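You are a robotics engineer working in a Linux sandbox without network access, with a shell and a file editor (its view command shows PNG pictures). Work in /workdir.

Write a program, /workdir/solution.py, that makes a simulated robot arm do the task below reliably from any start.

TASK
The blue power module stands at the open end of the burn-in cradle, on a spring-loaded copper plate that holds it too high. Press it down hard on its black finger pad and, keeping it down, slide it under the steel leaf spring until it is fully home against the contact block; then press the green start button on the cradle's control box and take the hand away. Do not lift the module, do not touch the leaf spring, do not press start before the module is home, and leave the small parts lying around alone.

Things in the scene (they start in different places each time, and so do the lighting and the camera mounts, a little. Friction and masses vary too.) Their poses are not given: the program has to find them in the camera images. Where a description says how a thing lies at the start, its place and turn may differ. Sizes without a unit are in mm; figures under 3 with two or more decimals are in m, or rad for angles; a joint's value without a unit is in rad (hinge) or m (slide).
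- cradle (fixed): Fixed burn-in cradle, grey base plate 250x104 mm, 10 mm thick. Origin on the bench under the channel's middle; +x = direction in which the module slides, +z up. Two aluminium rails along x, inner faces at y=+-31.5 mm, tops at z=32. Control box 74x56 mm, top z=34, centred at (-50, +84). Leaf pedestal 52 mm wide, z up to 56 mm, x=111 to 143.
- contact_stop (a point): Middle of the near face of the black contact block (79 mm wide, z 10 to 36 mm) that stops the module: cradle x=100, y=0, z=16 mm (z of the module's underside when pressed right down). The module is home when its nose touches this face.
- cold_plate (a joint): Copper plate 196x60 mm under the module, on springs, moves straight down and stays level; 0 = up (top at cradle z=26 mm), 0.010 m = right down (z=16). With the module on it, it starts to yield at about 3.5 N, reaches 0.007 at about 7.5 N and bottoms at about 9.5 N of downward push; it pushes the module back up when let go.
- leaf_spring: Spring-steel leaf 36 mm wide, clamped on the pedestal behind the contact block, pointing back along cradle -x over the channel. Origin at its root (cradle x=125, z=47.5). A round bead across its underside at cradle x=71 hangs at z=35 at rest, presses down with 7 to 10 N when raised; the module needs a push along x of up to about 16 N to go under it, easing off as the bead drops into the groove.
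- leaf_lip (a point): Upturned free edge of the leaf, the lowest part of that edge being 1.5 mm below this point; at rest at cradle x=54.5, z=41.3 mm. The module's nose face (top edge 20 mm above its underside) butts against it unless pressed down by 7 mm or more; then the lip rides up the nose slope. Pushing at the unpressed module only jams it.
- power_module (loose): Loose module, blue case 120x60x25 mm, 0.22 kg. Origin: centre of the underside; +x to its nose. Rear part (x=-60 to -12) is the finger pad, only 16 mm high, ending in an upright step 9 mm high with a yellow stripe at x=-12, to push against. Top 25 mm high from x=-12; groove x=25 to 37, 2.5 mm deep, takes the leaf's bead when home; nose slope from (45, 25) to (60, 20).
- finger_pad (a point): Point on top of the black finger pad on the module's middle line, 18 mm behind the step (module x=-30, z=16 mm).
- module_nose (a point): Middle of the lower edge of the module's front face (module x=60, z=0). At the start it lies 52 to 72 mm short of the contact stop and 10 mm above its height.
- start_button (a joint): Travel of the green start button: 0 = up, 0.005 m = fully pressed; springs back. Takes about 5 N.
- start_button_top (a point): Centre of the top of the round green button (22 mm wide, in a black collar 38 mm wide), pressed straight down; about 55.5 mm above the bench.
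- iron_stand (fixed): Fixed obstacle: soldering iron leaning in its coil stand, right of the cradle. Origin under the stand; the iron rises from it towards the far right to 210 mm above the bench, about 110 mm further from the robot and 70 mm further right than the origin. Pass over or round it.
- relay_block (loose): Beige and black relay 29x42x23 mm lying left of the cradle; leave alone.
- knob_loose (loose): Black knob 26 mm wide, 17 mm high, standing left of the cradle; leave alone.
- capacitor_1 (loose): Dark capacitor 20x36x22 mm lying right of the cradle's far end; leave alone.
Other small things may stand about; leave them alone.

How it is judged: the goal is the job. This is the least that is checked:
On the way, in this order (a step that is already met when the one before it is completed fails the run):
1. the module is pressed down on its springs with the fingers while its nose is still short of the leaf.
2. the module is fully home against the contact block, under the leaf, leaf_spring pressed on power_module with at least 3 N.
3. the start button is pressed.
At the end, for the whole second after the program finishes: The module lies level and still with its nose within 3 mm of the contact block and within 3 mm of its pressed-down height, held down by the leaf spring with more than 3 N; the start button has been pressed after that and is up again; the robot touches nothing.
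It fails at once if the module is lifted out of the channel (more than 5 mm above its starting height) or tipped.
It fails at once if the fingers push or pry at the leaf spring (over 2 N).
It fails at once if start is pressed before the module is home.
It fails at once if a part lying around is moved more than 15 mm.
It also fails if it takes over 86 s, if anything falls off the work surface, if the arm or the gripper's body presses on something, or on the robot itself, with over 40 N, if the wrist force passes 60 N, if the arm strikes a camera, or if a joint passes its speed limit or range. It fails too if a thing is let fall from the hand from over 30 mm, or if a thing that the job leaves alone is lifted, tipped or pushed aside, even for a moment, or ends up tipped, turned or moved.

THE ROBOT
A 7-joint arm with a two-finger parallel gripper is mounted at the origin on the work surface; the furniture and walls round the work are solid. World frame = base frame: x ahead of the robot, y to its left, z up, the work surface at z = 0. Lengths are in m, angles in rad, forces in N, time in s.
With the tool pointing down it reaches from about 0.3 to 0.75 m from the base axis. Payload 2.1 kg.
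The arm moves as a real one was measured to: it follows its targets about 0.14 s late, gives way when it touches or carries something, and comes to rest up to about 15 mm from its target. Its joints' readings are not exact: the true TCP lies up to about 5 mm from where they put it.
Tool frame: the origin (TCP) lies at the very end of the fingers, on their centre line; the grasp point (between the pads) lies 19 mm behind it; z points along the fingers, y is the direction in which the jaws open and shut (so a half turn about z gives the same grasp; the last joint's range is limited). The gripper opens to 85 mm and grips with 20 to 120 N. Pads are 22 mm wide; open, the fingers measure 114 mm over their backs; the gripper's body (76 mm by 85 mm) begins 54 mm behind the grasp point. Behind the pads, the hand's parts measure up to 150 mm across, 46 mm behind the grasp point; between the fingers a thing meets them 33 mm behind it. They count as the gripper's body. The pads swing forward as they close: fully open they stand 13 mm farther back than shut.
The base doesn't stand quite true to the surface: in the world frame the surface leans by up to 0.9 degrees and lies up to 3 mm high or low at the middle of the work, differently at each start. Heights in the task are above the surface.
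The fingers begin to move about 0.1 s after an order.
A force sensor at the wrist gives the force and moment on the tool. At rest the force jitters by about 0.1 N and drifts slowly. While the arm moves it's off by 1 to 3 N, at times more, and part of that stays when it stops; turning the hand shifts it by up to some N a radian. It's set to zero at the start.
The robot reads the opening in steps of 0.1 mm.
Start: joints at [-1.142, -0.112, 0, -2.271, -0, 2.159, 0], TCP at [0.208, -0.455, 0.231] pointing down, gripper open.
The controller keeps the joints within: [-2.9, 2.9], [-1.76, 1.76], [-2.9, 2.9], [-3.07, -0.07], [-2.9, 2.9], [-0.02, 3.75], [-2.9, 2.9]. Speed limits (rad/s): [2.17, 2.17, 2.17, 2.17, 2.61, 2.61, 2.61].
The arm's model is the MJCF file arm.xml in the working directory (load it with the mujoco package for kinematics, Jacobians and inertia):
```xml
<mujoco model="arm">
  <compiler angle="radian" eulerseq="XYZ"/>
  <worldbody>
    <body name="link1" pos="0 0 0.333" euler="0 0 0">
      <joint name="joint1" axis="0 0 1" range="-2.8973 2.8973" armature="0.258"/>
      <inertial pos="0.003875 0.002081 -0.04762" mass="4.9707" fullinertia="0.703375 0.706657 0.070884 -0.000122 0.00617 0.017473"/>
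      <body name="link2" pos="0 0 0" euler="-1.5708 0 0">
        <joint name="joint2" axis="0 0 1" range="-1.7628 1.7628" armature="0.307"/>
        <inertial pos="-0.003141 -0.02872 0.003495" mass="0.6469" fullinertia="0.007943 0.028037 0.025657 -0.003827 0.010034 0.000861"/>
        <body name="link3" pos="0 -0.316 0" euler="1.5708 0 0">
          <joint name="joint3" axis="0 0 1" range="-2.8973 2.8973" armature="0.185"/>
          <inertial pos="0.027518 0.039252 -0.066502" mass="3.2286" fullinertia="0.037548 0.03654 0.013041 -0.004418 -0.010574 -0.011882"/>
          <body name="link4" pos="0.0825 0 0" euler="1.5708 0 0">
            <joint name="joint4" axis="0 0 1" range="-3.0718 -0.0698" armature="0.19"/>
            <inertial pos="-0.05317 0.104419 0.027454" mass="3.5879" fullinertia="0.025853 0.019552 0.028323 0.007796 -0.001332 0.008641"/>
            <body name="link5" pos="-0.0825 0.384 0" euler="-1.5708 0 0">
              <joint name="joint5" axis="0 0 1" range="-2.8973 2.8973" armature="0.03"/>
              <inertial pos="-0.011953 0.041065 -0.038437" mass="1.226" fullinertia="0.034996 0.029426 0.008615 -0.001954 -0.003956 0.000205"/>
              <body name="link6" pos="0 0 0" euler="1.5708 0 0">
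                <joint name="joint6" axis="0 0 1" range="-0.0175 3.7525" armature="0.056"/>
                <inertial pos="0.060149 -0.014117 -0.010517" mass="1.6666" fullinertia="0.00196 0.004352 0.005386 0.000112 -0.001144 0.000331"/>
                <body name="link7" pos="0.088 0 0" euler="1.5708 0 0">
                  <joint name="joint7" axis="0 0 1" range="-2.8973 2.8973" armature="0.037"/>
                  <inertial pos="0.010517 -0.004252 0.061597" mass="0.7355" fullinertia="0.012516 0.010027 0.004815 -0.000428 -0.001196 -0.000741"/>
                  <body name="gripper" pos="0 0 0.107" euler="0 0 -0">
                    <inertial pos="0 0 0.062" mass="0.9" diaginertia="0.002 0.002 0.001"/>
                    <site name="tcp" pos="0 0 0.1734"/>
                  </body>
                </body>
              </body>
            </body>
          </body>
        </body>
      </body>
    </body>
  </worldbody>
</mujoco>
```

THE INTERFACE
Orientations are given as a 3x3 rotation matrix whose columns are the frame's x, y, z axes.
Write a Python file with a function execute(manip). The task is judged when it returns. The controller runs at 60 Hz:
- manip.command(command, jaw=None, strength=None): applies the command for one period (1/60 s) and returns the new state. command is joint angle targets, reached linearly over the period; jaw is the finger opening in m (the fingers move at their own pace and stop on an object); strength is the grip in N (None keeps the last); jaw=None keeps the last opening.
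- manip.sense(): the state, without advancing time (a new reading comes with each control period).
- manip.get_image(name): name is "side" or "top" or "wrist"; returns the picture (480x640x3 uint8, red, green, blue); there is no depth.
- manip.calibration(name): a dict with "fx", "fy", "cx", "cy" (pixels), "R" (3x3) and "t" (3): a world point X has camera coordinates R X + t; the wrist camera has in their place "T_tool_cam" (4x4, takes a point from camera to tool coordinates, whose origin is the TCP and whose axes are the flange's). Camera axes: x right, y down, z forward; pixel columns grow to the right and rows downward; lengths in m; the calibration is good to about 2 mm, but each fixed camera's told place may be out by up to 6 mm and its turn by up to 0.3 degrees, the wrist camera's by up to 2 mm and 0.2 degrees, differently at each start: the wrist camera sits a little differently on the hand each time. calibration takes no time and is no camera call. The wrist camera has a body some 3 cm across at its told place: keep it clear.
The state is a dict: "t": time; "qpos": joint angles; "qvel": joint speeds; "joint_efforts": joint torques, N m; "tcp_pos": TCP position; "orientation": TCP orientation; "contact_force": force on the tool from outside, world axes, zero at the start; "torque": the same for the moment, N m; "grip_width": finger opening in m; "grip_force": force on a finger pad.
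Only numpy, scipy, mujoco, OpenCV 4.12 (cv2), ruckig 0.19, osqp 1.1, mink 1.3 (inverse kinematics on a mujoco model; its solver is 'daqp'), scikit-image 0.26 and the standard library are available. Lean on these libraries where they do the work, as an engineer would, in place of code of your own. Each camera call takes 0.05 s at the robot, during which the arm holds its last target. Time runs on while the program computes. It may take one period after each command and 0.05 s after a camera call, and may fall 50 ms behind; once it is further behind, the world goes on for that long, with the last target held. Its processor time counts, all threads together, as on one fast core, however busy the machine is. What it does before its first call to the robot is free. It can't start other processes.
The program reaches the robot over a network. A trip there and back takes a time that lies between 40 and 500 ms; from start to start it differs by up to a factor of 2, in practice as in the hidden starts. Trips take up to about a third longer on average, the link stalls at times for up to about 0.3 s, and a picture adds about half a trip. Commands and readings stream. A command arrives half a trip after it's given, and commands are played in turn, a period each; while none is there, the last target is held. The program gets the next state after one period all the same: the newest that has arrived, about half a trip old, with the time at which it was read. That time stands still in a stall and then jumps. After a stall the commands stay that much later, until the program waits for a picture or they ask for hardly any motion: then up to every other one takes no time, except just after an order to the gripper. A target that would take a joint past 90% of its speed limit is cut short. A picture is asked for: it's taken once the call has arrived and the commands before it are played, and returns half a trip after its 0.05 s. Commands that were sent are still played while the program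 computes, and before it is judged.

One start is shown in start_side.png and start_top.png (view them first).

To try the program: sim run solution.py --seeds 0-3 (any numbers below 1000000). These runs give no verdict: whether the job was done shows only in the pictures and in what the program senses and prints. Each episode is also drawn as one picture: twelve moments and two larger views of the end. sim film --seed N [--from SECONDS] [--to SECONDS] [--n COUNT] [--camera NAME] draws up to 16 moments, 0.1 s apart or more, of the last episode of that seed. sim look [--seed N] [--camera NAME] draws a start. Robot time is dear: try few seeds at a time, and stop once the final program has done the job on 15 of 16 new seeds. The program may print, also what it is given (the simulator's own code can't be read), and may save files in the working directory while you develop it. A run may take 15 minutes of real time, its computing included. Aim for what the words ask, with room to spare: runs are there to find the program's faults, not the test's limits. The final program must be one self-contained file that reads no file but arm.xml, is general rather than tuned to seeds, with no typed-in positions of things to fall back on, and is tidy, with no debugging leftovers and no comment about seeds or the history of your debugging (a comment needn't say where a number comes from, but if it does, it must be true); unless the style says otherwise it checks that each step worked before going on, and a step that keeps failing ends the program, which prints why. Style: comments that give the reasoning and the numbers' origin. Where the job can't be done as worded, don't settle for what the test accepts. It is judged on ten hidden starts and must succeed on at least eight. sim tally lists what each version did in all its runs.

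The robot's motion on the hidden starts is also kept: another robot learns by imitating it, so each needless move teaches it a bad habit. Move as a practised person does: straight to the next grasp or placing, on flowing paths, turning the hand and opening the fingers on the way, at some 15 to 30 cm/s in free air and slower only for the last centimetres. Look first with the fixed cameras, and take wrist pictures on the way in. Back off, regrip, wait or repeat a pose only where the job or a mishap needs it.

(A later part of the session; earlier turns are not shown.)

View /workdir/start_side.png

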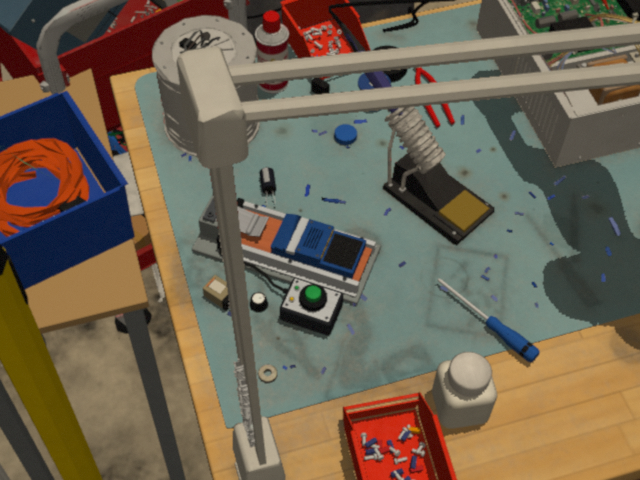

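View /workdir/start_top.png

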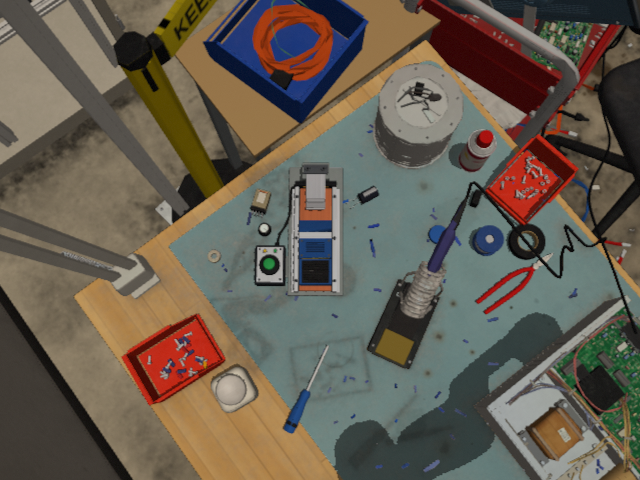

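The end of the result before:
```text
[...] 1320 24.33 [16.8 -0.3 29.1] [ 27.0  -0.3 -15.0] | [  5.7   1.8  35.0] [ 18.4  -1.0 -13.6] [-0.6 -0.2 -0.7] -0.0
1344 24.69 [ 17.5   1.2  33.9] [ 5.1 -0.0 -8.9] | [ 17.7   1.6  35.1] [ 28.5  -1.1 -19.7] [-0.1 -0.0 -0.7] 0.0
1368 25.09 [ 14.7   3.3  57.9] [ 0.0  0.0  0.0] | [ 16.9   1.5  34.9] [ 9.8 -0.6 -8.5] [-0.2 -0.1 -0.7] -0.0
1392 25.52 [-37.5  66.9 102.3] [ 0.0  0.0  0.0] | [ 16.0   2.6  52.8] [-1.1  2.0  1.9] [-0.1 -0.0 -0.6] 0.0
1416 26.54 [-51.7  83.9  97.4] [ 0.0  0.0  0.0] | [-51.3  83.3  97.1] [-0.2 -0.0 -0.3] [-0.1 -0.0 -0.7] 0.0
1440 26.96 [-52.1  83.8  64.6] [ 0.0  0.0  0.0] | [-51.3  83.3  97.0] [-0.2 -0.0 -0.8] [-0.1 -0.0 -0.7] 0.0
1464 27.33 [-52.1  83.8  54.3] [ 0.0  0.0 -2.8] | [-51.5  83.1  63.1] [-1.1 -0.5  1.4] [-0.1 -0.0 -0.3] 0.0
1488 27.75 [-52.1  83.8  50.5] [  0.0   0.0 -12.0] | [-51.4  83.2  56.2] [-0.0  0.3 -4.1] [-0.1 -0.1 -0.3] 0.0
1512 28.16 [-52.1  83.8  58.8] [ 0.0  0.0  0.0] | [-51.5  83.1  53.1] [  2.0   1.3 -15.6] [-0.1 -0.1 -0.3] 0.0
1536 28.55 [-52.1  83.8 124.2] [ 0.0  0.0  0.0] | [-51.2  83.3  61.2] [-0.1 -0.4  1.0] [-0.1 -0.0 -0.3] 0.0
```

```bash
cd /workdir; sed -n '78,$p' solution.py; awk 'length>100' solution.py
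```

```bash
cd /workdir; sim run solution.py --seeds 100-107
```

```text


# ---------------------------------------------------------------- vision

@dataclass
class Scene:
    """Pose of the cradle, and the module's x in it."""
    origin: np.ndarray
    yaw: float
    slide: float

    @property
    def axes(self):
        return Rotation.from_rotvec(self.yaw * UP).as_matrix()

    def world(self, points):
        return np.asarray(points) @ self.axes.T + self.origin

    def local(self, points):
        return (points - self.origin) @ self.axes


class View:
    """A picture with its camera's pose, split into the colours that mark the parts."""

    def __init__(self, image, cal, state=None):
        """`state` is the arm's state, needed for the wrist camera only."""
        if state is None:
            self.R = np.asarray(cal["R"])
            self.centre = -self.R.T @ cal["t"]
        else:
            mount = np.asarray(cal["T_tool_cam"])
            self.R = (state["orientation"] @ mount[:3, :3]).T
            self.centre = state["tcp_pos"] + state["orientation"] @ mount[:3, 3]
        self.focal = np.array([cal["fx"], cal["fy"]])
        self.principal = np.array([cal["cx"], cal["cy"]])
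        # Colour ratios hold in shadow; the 30 keeps noise in black areas from counting.
        r, g, b = cv2.split(image.astype(np.float32))
        total = r + g + b + 30
        self.blue = np.clip((b - r) / total / 0.25, 0, 1)
        self.green = (g - np.maximum(r, b)) / total > 0.06
        self.copper = np.clip((r - b) / total / 0.2, 0, 1)
        self.light = (r + g + b) / 765
        self.dark = np.clip((100 - np.maximum(np.maximum(r, g), b)) / 50, 0, 1)

    def project(self, points):
        cam = (points - self.centre) @ self.R.T
        return cam[..., :2] / cam[..., 2:] * self.focal + self.principal

    def point_at_height(self, pixel, z):
        ray = np.append((pixel - self.principal) / self.focal, 1) @ self.R
        return self.centre + ray * (z - self.centre[2]) / ray[2]

    def sample(self, colour, pixels, outside=0.0):
        return cv2.remap(getattr(self, colour), pixels.astype(np.float32), None,
                         cv2.INTER_LINEAR, borderValue=outside)


def plate_height(slide):
    """The leaf takes over holding the plate down as its bead climbs the module's nose."""
    return PLATE_TOP - np.interp(slide, [0.011, 0.026], [0, HELD_DOWN])


def patch(xs, ys, z):
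    return np.array([[x, y, z] for x in xs for y in ys])


def button_candidates(view, bench_z):
    """World positions of the green blobs that are about as big as the button."""
    _, _, stats, centroids = cv2.connectedComponentsWithStats(view.green.astype(np.uint8))
    for area, pixel in zip(stats[1:, cv2.CC_STAT_AREA], centroids[1:]):
        # The blob includes the button's side, so its middle is about 4 mm below the top.
        point = view.point_at_height(pixel, bench_z + BUTTON[2] - 0.004) + 0.004 * UP
        radius = view.focal[0] * BUTTON_RADIUS / (view.R[2] @ (point - view.centre))
        if 0.5 < area / (np.pi * radius ** 2) < 2:
            yield point


def find_scene(view, yaws, slides, least_score, bench_z=0.0):
    """Turn the cradle about each likely button and keep the pose whose colours fit best.

    The score is the share of marks on the module that show their colour.
    """
    across = np.linspace(-0.02, 0.02, 4)
    marks = [
        ("dark", patch(np.linspace(PAD_REAR + 0.002, PAD_FRONT - 0.002, 5), across, PAD_HEIGHT)),
        ("blue", patch([PAD_REAR - 0.0015], across, PAD_HEIGHT)),
        ("blue", patch(np.linspace(PAD_REAR, PAD_FRONT, 4), [-0.0275, 0.0275], PAD_HEIGHT)),
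        ("blue", patch([-0.008, 0.005, 0.022, 0.041, 0.054], [-0.027, 0.027], MODULE_HEIGHT)),
    ]
    modules = np.column_stack([slides, np.zeros_like(slides), plate_height(slides)])
    turns = Rotation.from_rotvec(np.outer(yaws, UP)).as_matrix()
    best_score, best = least_score, None
    for button in button_candidates(view, bench_z):
        score = 0.0
        for colour, points in marks:
            local = points + modules[:, None] - BUTTON
            pixels = view.project(local.reshape(-1, 3) @ turns.transpose(0, 2, 1) + button)
            shown = view.sample(colour, pixels).reshape(len(yaws), len(slides), -1)
            score = score + shown.mean(axis=2) / len(marks)
        # Smoothing picks the middle of a flat peak.
        a, s = np.unravel_index(gaussian_filter(score, 1).argmax(), score.shape)
        if score[a, s] > best_score:
            best_score = score[a, s]
            best = Scene(button - turns[a] @ BUTTON, yaws[a], slides[s])
    return best


def model_edges(floor):
    """Outlines to fit: (colour, on the module, points, direction in which the colour rises)."""
    def line(start, end, rising):
        points = np.linspace(start, end, 18)[1:-1]
        return points, np.broadcast_to(np.append(rising, 0.0), points.shape)

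    z = floor + PAD_HEIGHT
    hx, hy = BOX_FACE
    edges = [("blue", True, *line([PAD_REAR, -PAD_SIDE, z], [PAD_REAR, PAD_SIDE, z], [-1, 0])),
             ("copper", False, *line([PLATE_REAR, -0.022, floor], [PLATE_REAR, 0.022, floor],
                                     [1, 0]))]
    for s in (-1, 1):
        edges += [
            ("blue", True, *line([PAD_REAR, s * PAD_SIDE, z], [PAD_FRONT, s * PAD_SIDE, z], [0, s])),
            ("light", False, *line(BOX + [s * hx, -hy, 0], BOX + [s * hx, hy, 0], [-s, 0])),
            ("light", False, *line(BOX + [-hx, s * hy, 0], BOX + [hx, s * hy, 0], [0, -s])),
        ]
    return edges


def refine_scene(view, scene):
    """Fit the outlines to a wrist picture; None if too few of them are found."""
    edges = model_edges(plate_height(scene.slide))
    colours = np.concatenate([[colour] * len(p) for colour, _, p, _ in edges])
    on_module = np.concatenate([[moves] * len(p) for _, moves, p, _ in edges])
    points = np.vstack([edge[2] for edge in edges])
    rising = np.vstack([edge[3] for edge in edges])

    def pixels(x, local):
        """x: cradle origin and yaw, then the module's slide, side play and turn."""
        local = local.copy()
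        local[on_module] = Scene(np.array([x[4], x[5], 0]), x[6], 0).world(local[on_module])
        return view.project(Scene(x[:3], x[3], 0).world(local))

    x = np.array([*scene.origin, scene.yaw, scene.slide, 0, 0])
    # Seek each edge along its normal, within fewer pixels each round (a pixel is 0.45 mm).
    for reach in (16, 8, 3):
        guess = pixels(x, points)
        normals = pixels(x, points + 0.001 * rising) - guess
        normals /= np.linalg.norm(normals, axis=1, keepdims=True)
        offsets = np.arange(-reach - 2, reach + 2.1, 0.25)
        scans = guess[:, None] + offsets[:, None] * normals[:, None]
        profiles = np.empty(scans.shape[:2])
        for colour in set(colours):
            profiles[colours == colour] = view.sample(colour, scans[colours == colour], np.nan)
        slopes = 4 * np.nan_to_num(gaussian_filter1d(profiles, 3, order=1, mode="nearest"))
        found = slopes.max(axis=1) > 0.06
        seen = guess + offsets[slopes.argmax(axis=1), None] * normals

        def misfit(x):
            return np.sum((pixels(x, points) - seen) * normals, axis=1)

        # The rails leave the module 1.5 mm of play each side, or 0.025 rad of turn.
        x = least_squares(lambda x: np.append(misfit(x)[found], [x[5] / 0.0005, x[6] / 0.01]),
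                          x, loss="cauchy", f_scale=reach / 4, x_scale=0.001, max_nfev=15).x
    fits = found & (np.abs(misfit(x)) < 1.5)
    if min(fits[on_module].mean(), fits[~on_module].mean()) < 0.5:
        return None
    return Scene(x[:3], x[3], x[4])


def look_from_afar(manip):
    slides = np.arange(START_SLIDES[0] - 0.004, START_SLIDES[1] + 0.005, 0.002)
    for name in ("top", "side", "top"):
        view = View(manip.get_image(name), manip.calibration(name))
        scene = find_scene(view, np.radians(np.arange(-180, 180, 2)), slides, least_score=0.55)
        if scene:
            return scene
    raise StepFailed("the fixed cameras do not show the cradle with the module in it")


def look_closely(arm, scene, slide_range):
    """Measure the scene anew in a wrist picture, seeking the module about the given range."""
    slides = np.arange(slide_range[0] - 0.008, slide_range[1] + 0.009, 0.002)
    for _ in range(ATTEMPTS):
        view = arm.wrist_view()
        # The fingers hide some marks, so little is asked here: the outline fit is the test.
        rough = find_scene(view, [scene.yaw], slides, least_score=0.25, bench_z=scene.origin[2])
        fine = rough and refine_scene(view, rough)
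        if fine:
            return fine
    raise StepFailed("the wrist camera does not show the module and the control box")


# ---------------------------------------------------------------- motion

def ramp(u):
    u = np.clip(u, 0, 1)
    return u * u * (3 - 2 * u)


def timed_distances(legs):
    """Distance along a path at each period; legs are (end distance, top speed, end speed)."""
    planner, request = ruckig.Ruckig(1), ruckig.InputParameter(1)
    request.max_acceleration, request.max_jerk = [0.8], [5.0]
    distances, t = [], DT
    for end, top_speed, end_speed in legs:
        request.target_position, request.target_velocity = [end], [end_speed]
        request.max_velocity = [top_speed]
        leg = ruckig.Trajectory(1)
        planner.calculate(request, leg)
        while t < leg.duration:
            distances.append(leg.at_time(t)[0][0])
            t += DT
        t -= leg.duration
        request.current_position, request.current_velocity = [end], [end_speed]
    return np.array(distances + [legs[-1][0]])


class Arm:
    """Leads the downward-pointing fingertip along paths while it pushes with a set force."""

    def __init__(self, manip):
        self.manip = manip
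        self.model = mujoco.MjModel.from_xml_path("arm.xml")
        self.data = mujoco.MjData(self.model)
        self.config = mink.Configuration(self.model)
        self.tip_task = mink.FrameTask("tcp", "site", position_cost=1.0, orientation_cost=1.0)
        # The spare freedom keeps joint 3 at zero, and so the elbow up.
        self.elbow_task = mink.PostureTask(self.model, cost=0.05 * np.eye(7)[2])
        self.elbow_task.set_target(np.zeros(7))
        self.state = manip.sense()
        self.config.update(self.state["qpos"])
        self.position = np.array(self.state["tcp_pos"])
        self.yaw = np.arctan2(self.state["orientation"][1, 0], self.state["orientation"][0, 0])
        self.push = np.zeros(3)
        self.speed = np.zeros(7)
        self.force_zero = np.zeros(3)
        self._solve()

    def _solve(self):
        turn = mink.SO3.from_z_radians(self.yaw) @ mink.SO3.from_x_radians(np.pi)
        self.tip_task.set_target(mink.SE3.from_rotation_and_translation(turn, self.position))
        for _ in range(2):
            step = mink.solve_ik(self.config, [self.tip_task, self.elbow_task], 1.0, "daqp", 1e-6)
            self.config.integrate_inplace(step, 1.0)
        return self.config.q

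    def _jacobian(self, point):
        jac = np.zeros((6, 7))
        mujoco.mj_jac(self.model, self.data, jac[:3], jac[3:], point, self.model.body("gripper").id)
        return jac

    def step(self):
        """One period: offset the target by the stretch that gives the torque needed."""
        before = self.config.q
        q = self._solve()
        speed = (q - before) / DT
        acceleration, self.speed = (speed - self.speed) / DT, speed
        self.data.qpos[:] = q
        mujoco.mj_forward(self.model, self.data)
        flange = self._jacobian(self.data.body("gripper").xpos)
        tip = self._jacobian(self.data.site("tcp").xpos)
        torque = np.zeros(7)
        mujoco.mj_mulM(self.model, self.data, torque, acceleration)
        torque += (JOINT_DAMPING + flange.T @ FLANGE_DAMPING @ flange) @ speed
        torque += FRICTION * np.tanh(speed / 0.015) + TORQUE_BIAS + tip[:3].T @ self.push
        stiffness = JOINT_STIFFNESS + flange.T @ FLANGE_STIFFNESS @ flange
        self.state = self.manip.command(q + np.linalg.solve(stiffness, torque), jaw=0.0)

    def move(self, controls, speed=FREE_SPEED, yaw=None, slow_last=0.0, push=None):
        """Follow the Bezier curve from here through the control points.

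        The last `slow_last` metres are run at touching speed; `push` gives the
        force to apply as a function of the distance still to go.
        """
        curve = BPoly(np.array([self.position, *controls])[:, None], [0, 1])
        u = np.linspace(0, 1, 400)
        along = np.append(0, np.cumsum(np.linalg.norm(np.diff(curve(u), axis=0), axis=1)))
        length = along[-1]
        legs = [(length, speed, 0.0)]
        if slow_last:
            legs = [(length - slow_last, speed, TOUCH_SPEED), (length, TOUCH_SPEED, 0.0)]
        distances = timed_distances(legs)
        start_yaw = self.yaw
        for distance, position in zip(distances, curve(np.interp(distances, along, u))):
            self.position = position
            if yaw is not None:
                self.yaw = start_yaw + (yaw - start_yaw) * ramp(distance / length)
            if push:
                self.push = push(length - distance)
            self.step()
        self.step()

    def change_push(self, push, duration, position=None):
        """Blend to another push, and optionally to another planned position."""
        start, origin = self.push, self.position
        for u in ramp(np.linspace(0, 1, round(duration / DT) + 1)[1:]):
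            self.push = start + u * (push - start)
            if position is not None:
                self.position = origin + u * (position - origin)
            self.step()

    def wait_for(self, condition, timeout=1.8):
        """Hold until the readings, which can be a second behind, meet the condition.

        They must meet it for 0.07 s, so that the spike of a touch does not count.
        """
        since = None
        for _ in range(round(timeout / DT)):
            if not condition():
                since = None
            elif since is None:
                since = self.state["t"]
            elif self.state["t"] - since > 0.07:
                return True
            self.step()
        return False

    def wrist_view(self):
        """Take a picture at the end of a free move, and zero the force while nothing touches."""
        image = self.manip.get_image("wrist")
        self.state = self.manip.sense()

        def at_rest():
            return np.abs(self.state["qvel"]).max() < 0.03

        # After a stall of the link the newest reading can be older than the picture.
        if not at_rest():
            self.wait_for(at_rest)
        self.force_zero = np.array(self.state["contact_force"])
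        return View(image, self.manip.calibration("wrist"), self.state)

    @property
    def applied(self):
        """Measured force of the fingers on what they touch."""
        return self.force_zero - self.state["contact_force"]

    @property
    def tip(self):
        return np.array(self.state["tcp_pos"])


# ---------------------------------------------------------------- the job

def pad_point(scene):
    return scene.world([scene.slide + PAD_POINT, 0, plate_height(scene.slide) + PAD_HEIGHT])


def approach(arm, scene):
    """Cross the bench in one arc that clears the soldering iron and sinks over the cradle."""
    goal = pad_point(scene) + LOOK_HEIGHT * UP
    midway = np.append((arm.position[:2] + goal[:2]) / 2, CRUISE_HEIGHT)
    arm.move([midway, np.append(goal[:2], CRUISE_HEIGHT), goal], yaw=scene.yaw)


def press_on(arm, bottom, travel, force, yaw):
    """Come straight down on a sprung surface; the push grows evenly as it yields."""
    height = arm.position[2] - bottom[2]
    arm.move([bottom + 0.7 * height * UP, bottom + 0.4 * height * UP, bottom],
             yaw=yaw, slow_last=travel + 0.004,
             push=lambda left: -force * UP * max(0, 1 - left / travel))


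def lift_off(arm, controls):
    """Leave along a curve that starts upwards, dropping the push in the first 4 mm."""
    start, push = arm.position, arm.push
    arm.move(controls,
             push=lambda left: push * ramp(1 - np.linalg.norm(arm.position - start) / 0.004))


def press_module(arm, scene, force):
    """True once the fingers feel more than the springs can give, at about the right depth."""
    bottom = scene.world([scene.slide + PAD_POINT, 0, PRESSED_PAD_TOP])
    press_on(arm, bottom, PLATE_TRAVEL, force, scene.yaw)
    return arm.wait_for(lambda: -arm.applied[2] > PRESS_FELT
                        and arm.tip[2] < bottom[2] + 0.007)


def slide_module(arm, scene):
    """True once the fingers stand pushing against a firm stop where home should be.

    The fingers drag the module by its pad until the leaf resists, then slip up to the
    step. The load halves at the top of the nose and the arm springs forward, so the last
    20 mm are slow and the push grows only there, which keeps that spring short.
    """
    forward = scene.axes[:, 0]
    end = scene.world([HOME + STEP - FINGER_HALF_WIDTH, 0, PRESSED_PAD_TOP])
    length, down = np.linalg.norm(end - arm.position), arm.push
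    slow = min(0.02, 0.7 * length)

    def push(left):
        drag = DRAG_FORCE * ramp((length - left) / min(0.01, length))
        return down + (drag + (SEAT_FORCE - DRAG_FORCE) * max(0, 1 - left / slow)) * forward

    def stopped_at_home():
        return arm.applied @ forward > SEAT_FELT and (end - arm.tip) @ forward < 0.006

    arm.move([end], speed=SLIDE_SPEED, slow_last=slow, push=push)
    if arm.wait_for(stopped_at_home):
        return True
    arm.change_push(arm.push + EXTRA_SEAT_FORCE * forward, 0.8)
    return arm.wait_for(stopped_at_home)


def lift_to_button(arm, scene):
    """Let go of the step first, so that rising fingers cannot lift the module by it."""
    arm.change_push(arm.push[2] / 2 * UP, 0.3, arm.tip)
    start = arm.position
    goal = scene.world(BUTTON) + BUTTON_HOVER * UP
    lift_off(arm, [start + 0.03 * UP - 0.004 * scene.axes[:, 0],
                   np.append(start[:2], goal[2] + 0.01), goal + 0.01 * UP, goal])


def seat_module(arm, scene):
    """Push the module home, pressing harder at each try; returns the scene seen afterwards."""
    for attempt in range(ATTEMPTS):
        if attempt:
            arm.move([pad_point(scene) + 0.05 * UP])
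        if not press_module(arm, scene, PRESS_FORCE + 3 * attempt):
            trouble = "the module did not go down"
        elif not slide_module(arm, scene):
            trouble = "the module stopped short of the contact block"
        else:
            trouble = "the module did not stay against the contact block"
        lift_to_button(arm, scene)
        scene = look_closely(arm, scene, (START_SLIDES[0], HOME))
        if abs(scene.slide - HOME) < HOME_TOLERANCE:
            return scene
        print(f"Attempt {attempt + 1}: {trouble}; {1000 * (HOME - scene.slide):.0f} mm to go.")
    raise StepFailed(f"{trouble}, so start was not pressed")


def press_button(arm, scene):
    """Press until the button bottoms, and take the hand away."""
    for attempt in range(ATTEMPTS):
        if attempt:
            scene = look_closely(arm, scene, (HOME, HOME))
        bottom = scene.world(BUTTON) - BUTTON_TRAVEL * UP
        press_on(arm, bottom, BUTTON_TRAVEL, BUTTON_FORCE, scene.yaw)
        # The collar is as hard a stop as the bottomed button, so the aim is checked too.
        pressed = arm.wait_for(lambda: -arm.applied[2] > BUTTON_FELT
                               and np.linalg.norm((arm.tip - bottom)[:2]) < BUTTON_RADIUS)
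        lift_off(arm, [bottom + 0.08 * UP])
        if not arm.wait_for(lambda: arm.tip[2] > bottom[2] + 0.03):
            raise StepFailed("the hand did not come away from the button")
        if pressed:
            return
    raise StepFailed("the fingers did not feel the start button bottom")


def execute(manip):
    arm = Arm(manip)
    try:
        scene = look_from_afar(manip)
        approach(arm, scene)
        scene = look_closely(arm, scene, START_SLIDES)
        scene = seat_module(arm, scene)
        press_button(arm, scene)
    except StepFailed as failure:
        print(f"Stopped: {failure}.")
    else:
        print(f"Module home (measured gap {1000 * (HOME - scene.slide):.1f} mm), start pressed.")
            ("blue", True, *line([PAD_REAR, s * PAD_SIDE, z], [PAD_FRONT, s * PAD_SIDE, z], [0, s])),
```

```text
seed 100: ran (14.22 s)
  peaks (forces smoothed over 0.04 s; joint_speed as a share of its limit): {'wrist_N': 40.34, 'joint_speed': 0.34}
  printed:
    Module home (measured gap -0.1 mm), start pressed.
seed 101: ran (14.32 s)
  peaks (forces smoothed over 0.04 s; joint_speed as a share of its limit): {'wrist_N': 37.78, 'joint_speed': 0.35}
  printed:
    Module home (measured gap -0.5 mm), start pressed.
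seed 102: ran (15.4 s, 0.05 s of it while the program computed)
  peaks (forces smoothed over 0.04 s; joint_speed as a share of its limit): {'wrist_N': 33.39, 'joint_speed': 0.35}
  printed:
    Module home (measured gap -0.2 mm), start pressed.
seed 103: ran (15.52 s)
  peaks (forces smoothed over 0.04 s; joint_speed as a share of its limit): {'wrist_N': 32.52, 'joint_speed': 0.33}
  printed:
    Module home (measured gap -0.3 mm), start pressed.
seed 104: ran (15.96 s)
  peaks (forces smoothed over 0.04 s; joint_speed as a share of its limit): {'wrist_N': 32.17, 'joint_speed': 0.33}
  printed:
    Module home (measured gap 0.2 mm), start pressed.
seed 105: ran (14.81 s)
  peaks (forces smoothed over 0.04 s; joint_speed as a share of its limit): {'wrist_N': 34.43, 'joint_speed': 0.34}
  printed:
    Module home (measured gap 0.1 mm), start pressed.
seed 106: ran (16.48 s, 0.05 s of it while the program computed)
  peaks (forces smoothed over 0.04 s; joint_speed as a share of its limit): {'wrist_N': 34.43, 'joint_speed': 0.34}
  printed:
    Module home (measured gap 0.0 mm), start pressed.
seed 107: ran (14.69 s)
  peaks (forces smoothed over 0.04 s; joint_speed as a share of its limit): {'wrist_N': 39.65, 'joint_speed': 0.37}
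  printed:
    Module home (measured gap -0.4 mm), start pressed.
seed 100 drawn, picture: /workdir/pics/film_21_100.png
seed 101 drawn, picture: /workdir/pics/film_21_101.png
seed 102 drawn, picture: /workdir/pics/film_21_102.png
seed 103 drawn, picture: /workdir/pics/film_21_103.png
seed 104 drawn, picture: /workdir/pics/film_21_104.png
seed 105 drawn, picture: /workdir/pics/film_21_105.png
seed 106 drawn, picture: /workdir/pics/film_21_106.png
seed 107 drawn, picture: /workdir/pics/film_21_107.png
8 run
```

```bash
cd /workdir; cat > dev/ends.py <<'E'
import cv2,sys,numpy as np
I=[cv2.resize(cv2.imread(f)[675:],None,fx=.75,fy=.75,interpolation=cv2.INTER_AREA) for f in sys.argv[1:]]
cv2.imwrite('dev/m.png',np.vstack([np.hstack(I[i:i+2]) for i in range(0,len(I),2)]))
E
python dev/ends.py pics/film_21_10?.png
```

View /workdir/dev/m.png

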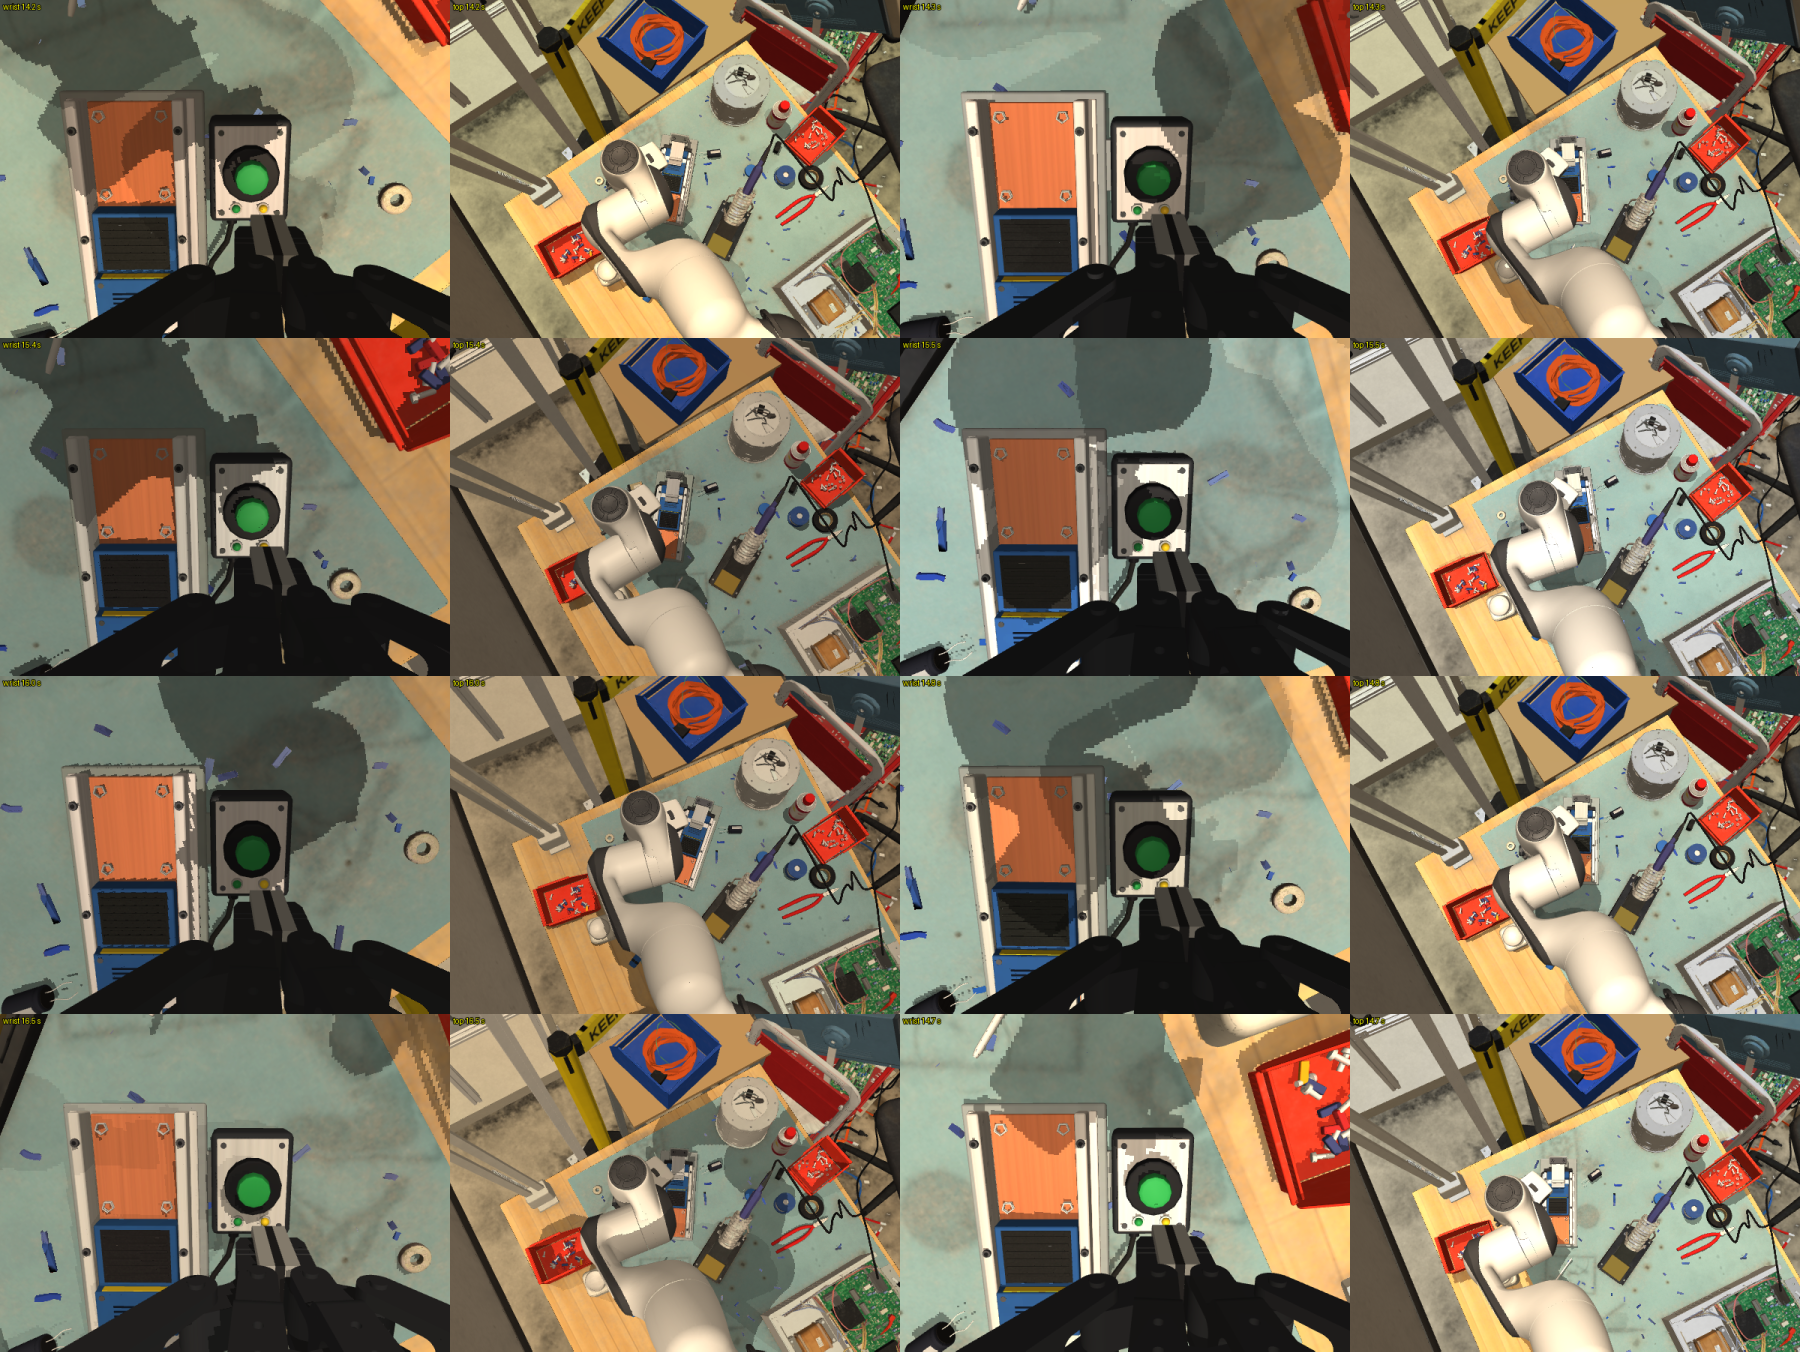

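```bash
cd /workdir; python - <<'E'
s=open('solution.py').read()
def rep(a,b):
    global s
    assert a in s,a
    s=s.replace(a,b)
rep('''
    def local(self, points):
        return (points - self.origin) @ self.axes
''','')
rep('''[PAD_FRONT, s * PAD_SIDE, z], [0, s])),''','''[PAD_FRONT, s * PAD_SIDE, z],
                                 [0, s])),''')
rep("# The collar is as hard a stop as the bottomed button, so the aim is checked too.","# A miss could feel as firm as the bottomed button, so the aim is checked too.")
rep("(a pixel is 0.45 mm)","(about 0.45 mm each)")
open('solution.py','w').write(s)
E
sim run solution.py --seeds 108-115 | grep -v -e printed -e drawn; python dev/ends.py pics/film_*_10[89].png pics/film_*_11[0-5].png; sim tally
```

View /workdir/dev/m.png

```text
seed 108: ran (14.85 s)
  peaks (forces smoothed over 0.04 s; joint_speed as a share of its limit): {'wrist_N': 37.16, 'joint_speed': 0.34}
    Module home (measured gap 0.3 mm), start pressed.
seed 109: ran (14.76 s)
  peaks (forces smoothed over 0.04 s; joint_speed as a share of its limit): {'wrist_N': 31.51, 'joint_speed': 0.34}
    Module home (measured gap -0.2 mm), start pressed.
seed 110: ran (15.16 s)
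  peaks (forces smoothed over 0.04 s; joint_speed as a share of its limit): {'wrist_N': 38.44, 'joint_speed': 0.36}
    Module home (measured gap -0.3 mm), start pressed.
seed 111: ran (16.54 s)
  peaks (forces smoothed over 0.04 s; joint_speed as a share of its limit): {'wrist_N': 33.94, 'joint_speed': 0.34}
    Module home (measured gap -0.5 mm), start pressed.
seed 112: ran (14.67 s)
  peaks (forces smoothed over 0.04 s; joint_speed as a share of its limit): {'wrist_N': 34.25, 'joint_speed': 0.37}
    Module home (measured gap -0.2 mm), start pressed.
seed 113: ran (15.01 s)
  peaks (forces smoothed over 0.04 s; joint_speed as a share of its limit): {'wrist_N': 33.85, 'joint_speed': 0.36}
    Module home (measured gap -0.2 mm), start pressed.
seed 114: ran (16.27 s)
  peaks (forces smoothed over 0.04 s; joint_speed as a share of its limit): {'wrist_N': 40.84, 'joint_speed': 0.34}
    Module home (measured gap -0.6 mm), start pressed.
seed 115: ran (15.39 s)
  peaks (forces smoothed over 0.04 s; joint_speed as a share of its limit): {'wrist_N': 36.59, 'joint_speed': 0.36}
    Module home (measured gap -0.6 mm), start pressed.
8 run
version 1, dev/grab.py: 2 runs, on seeds 0-1; peak wrist force 0 N, highest fall 0 mm, largest shift of a thing to be left alone 0 mm
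version 2, dev/probe.py: 1 runs, on seeds 0; peak wrist force 18 N, highest fall 0 mm, largest shift of a thing to be left alone 0 mm
version 3, dev/logged.py: 1 runs, on seeds 0; peak wrist force 45 N, highest fall 0 mm, largest shift of a thing to be left alone 0 mm
version 4, dev/logged.py: 4 runs, on seeds 1-4; peak wrist force 44 N, highest fall 0 mm, largest shift of a thing to be left alone 0 mm
version 5, dev/logged.py: 4 runs, on seeds 3-6; peak wrist force 39 N, highest fall 0 mm, largest shift of a thing to be left alone 0 mm
version 6, dev/fault.py: 1 runs, on seeds 4; peak wrist force 38 N, highest fall 0 mm, largest shift of a thing to be left alone 0 mm
version 7, solution.py: 8 runs, on seeds 100-107; peak wrist force 40 N, highest fall 0 mm, largest shift of a thing to be left alone 0 mm
version 8, solution.py as it stands: 8 runs, on seeds 108-115; peak wrist force 41 N, highest fall 0 mm, largest shift of a thing to be left alone 0 mm
```

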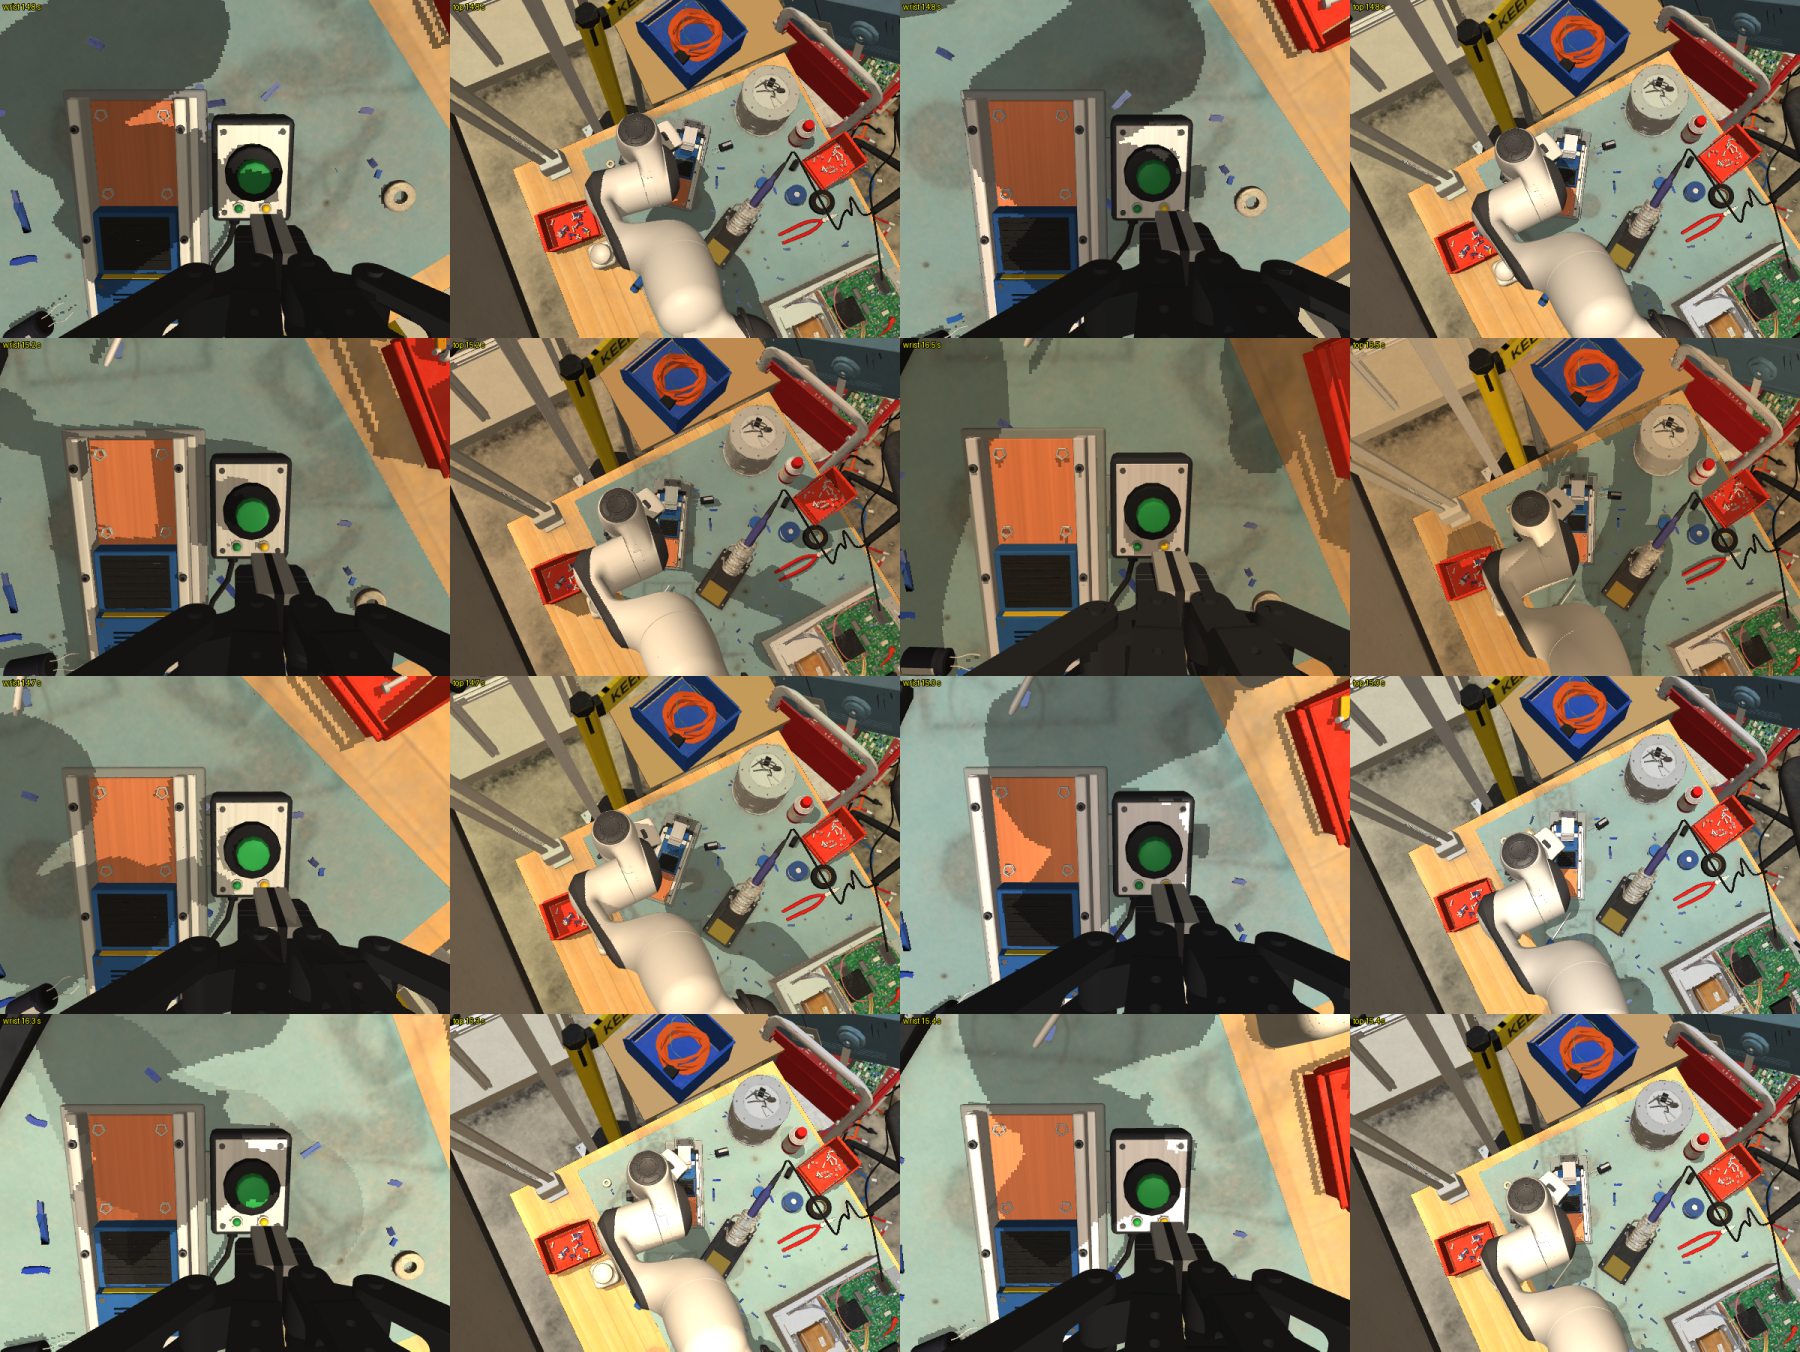

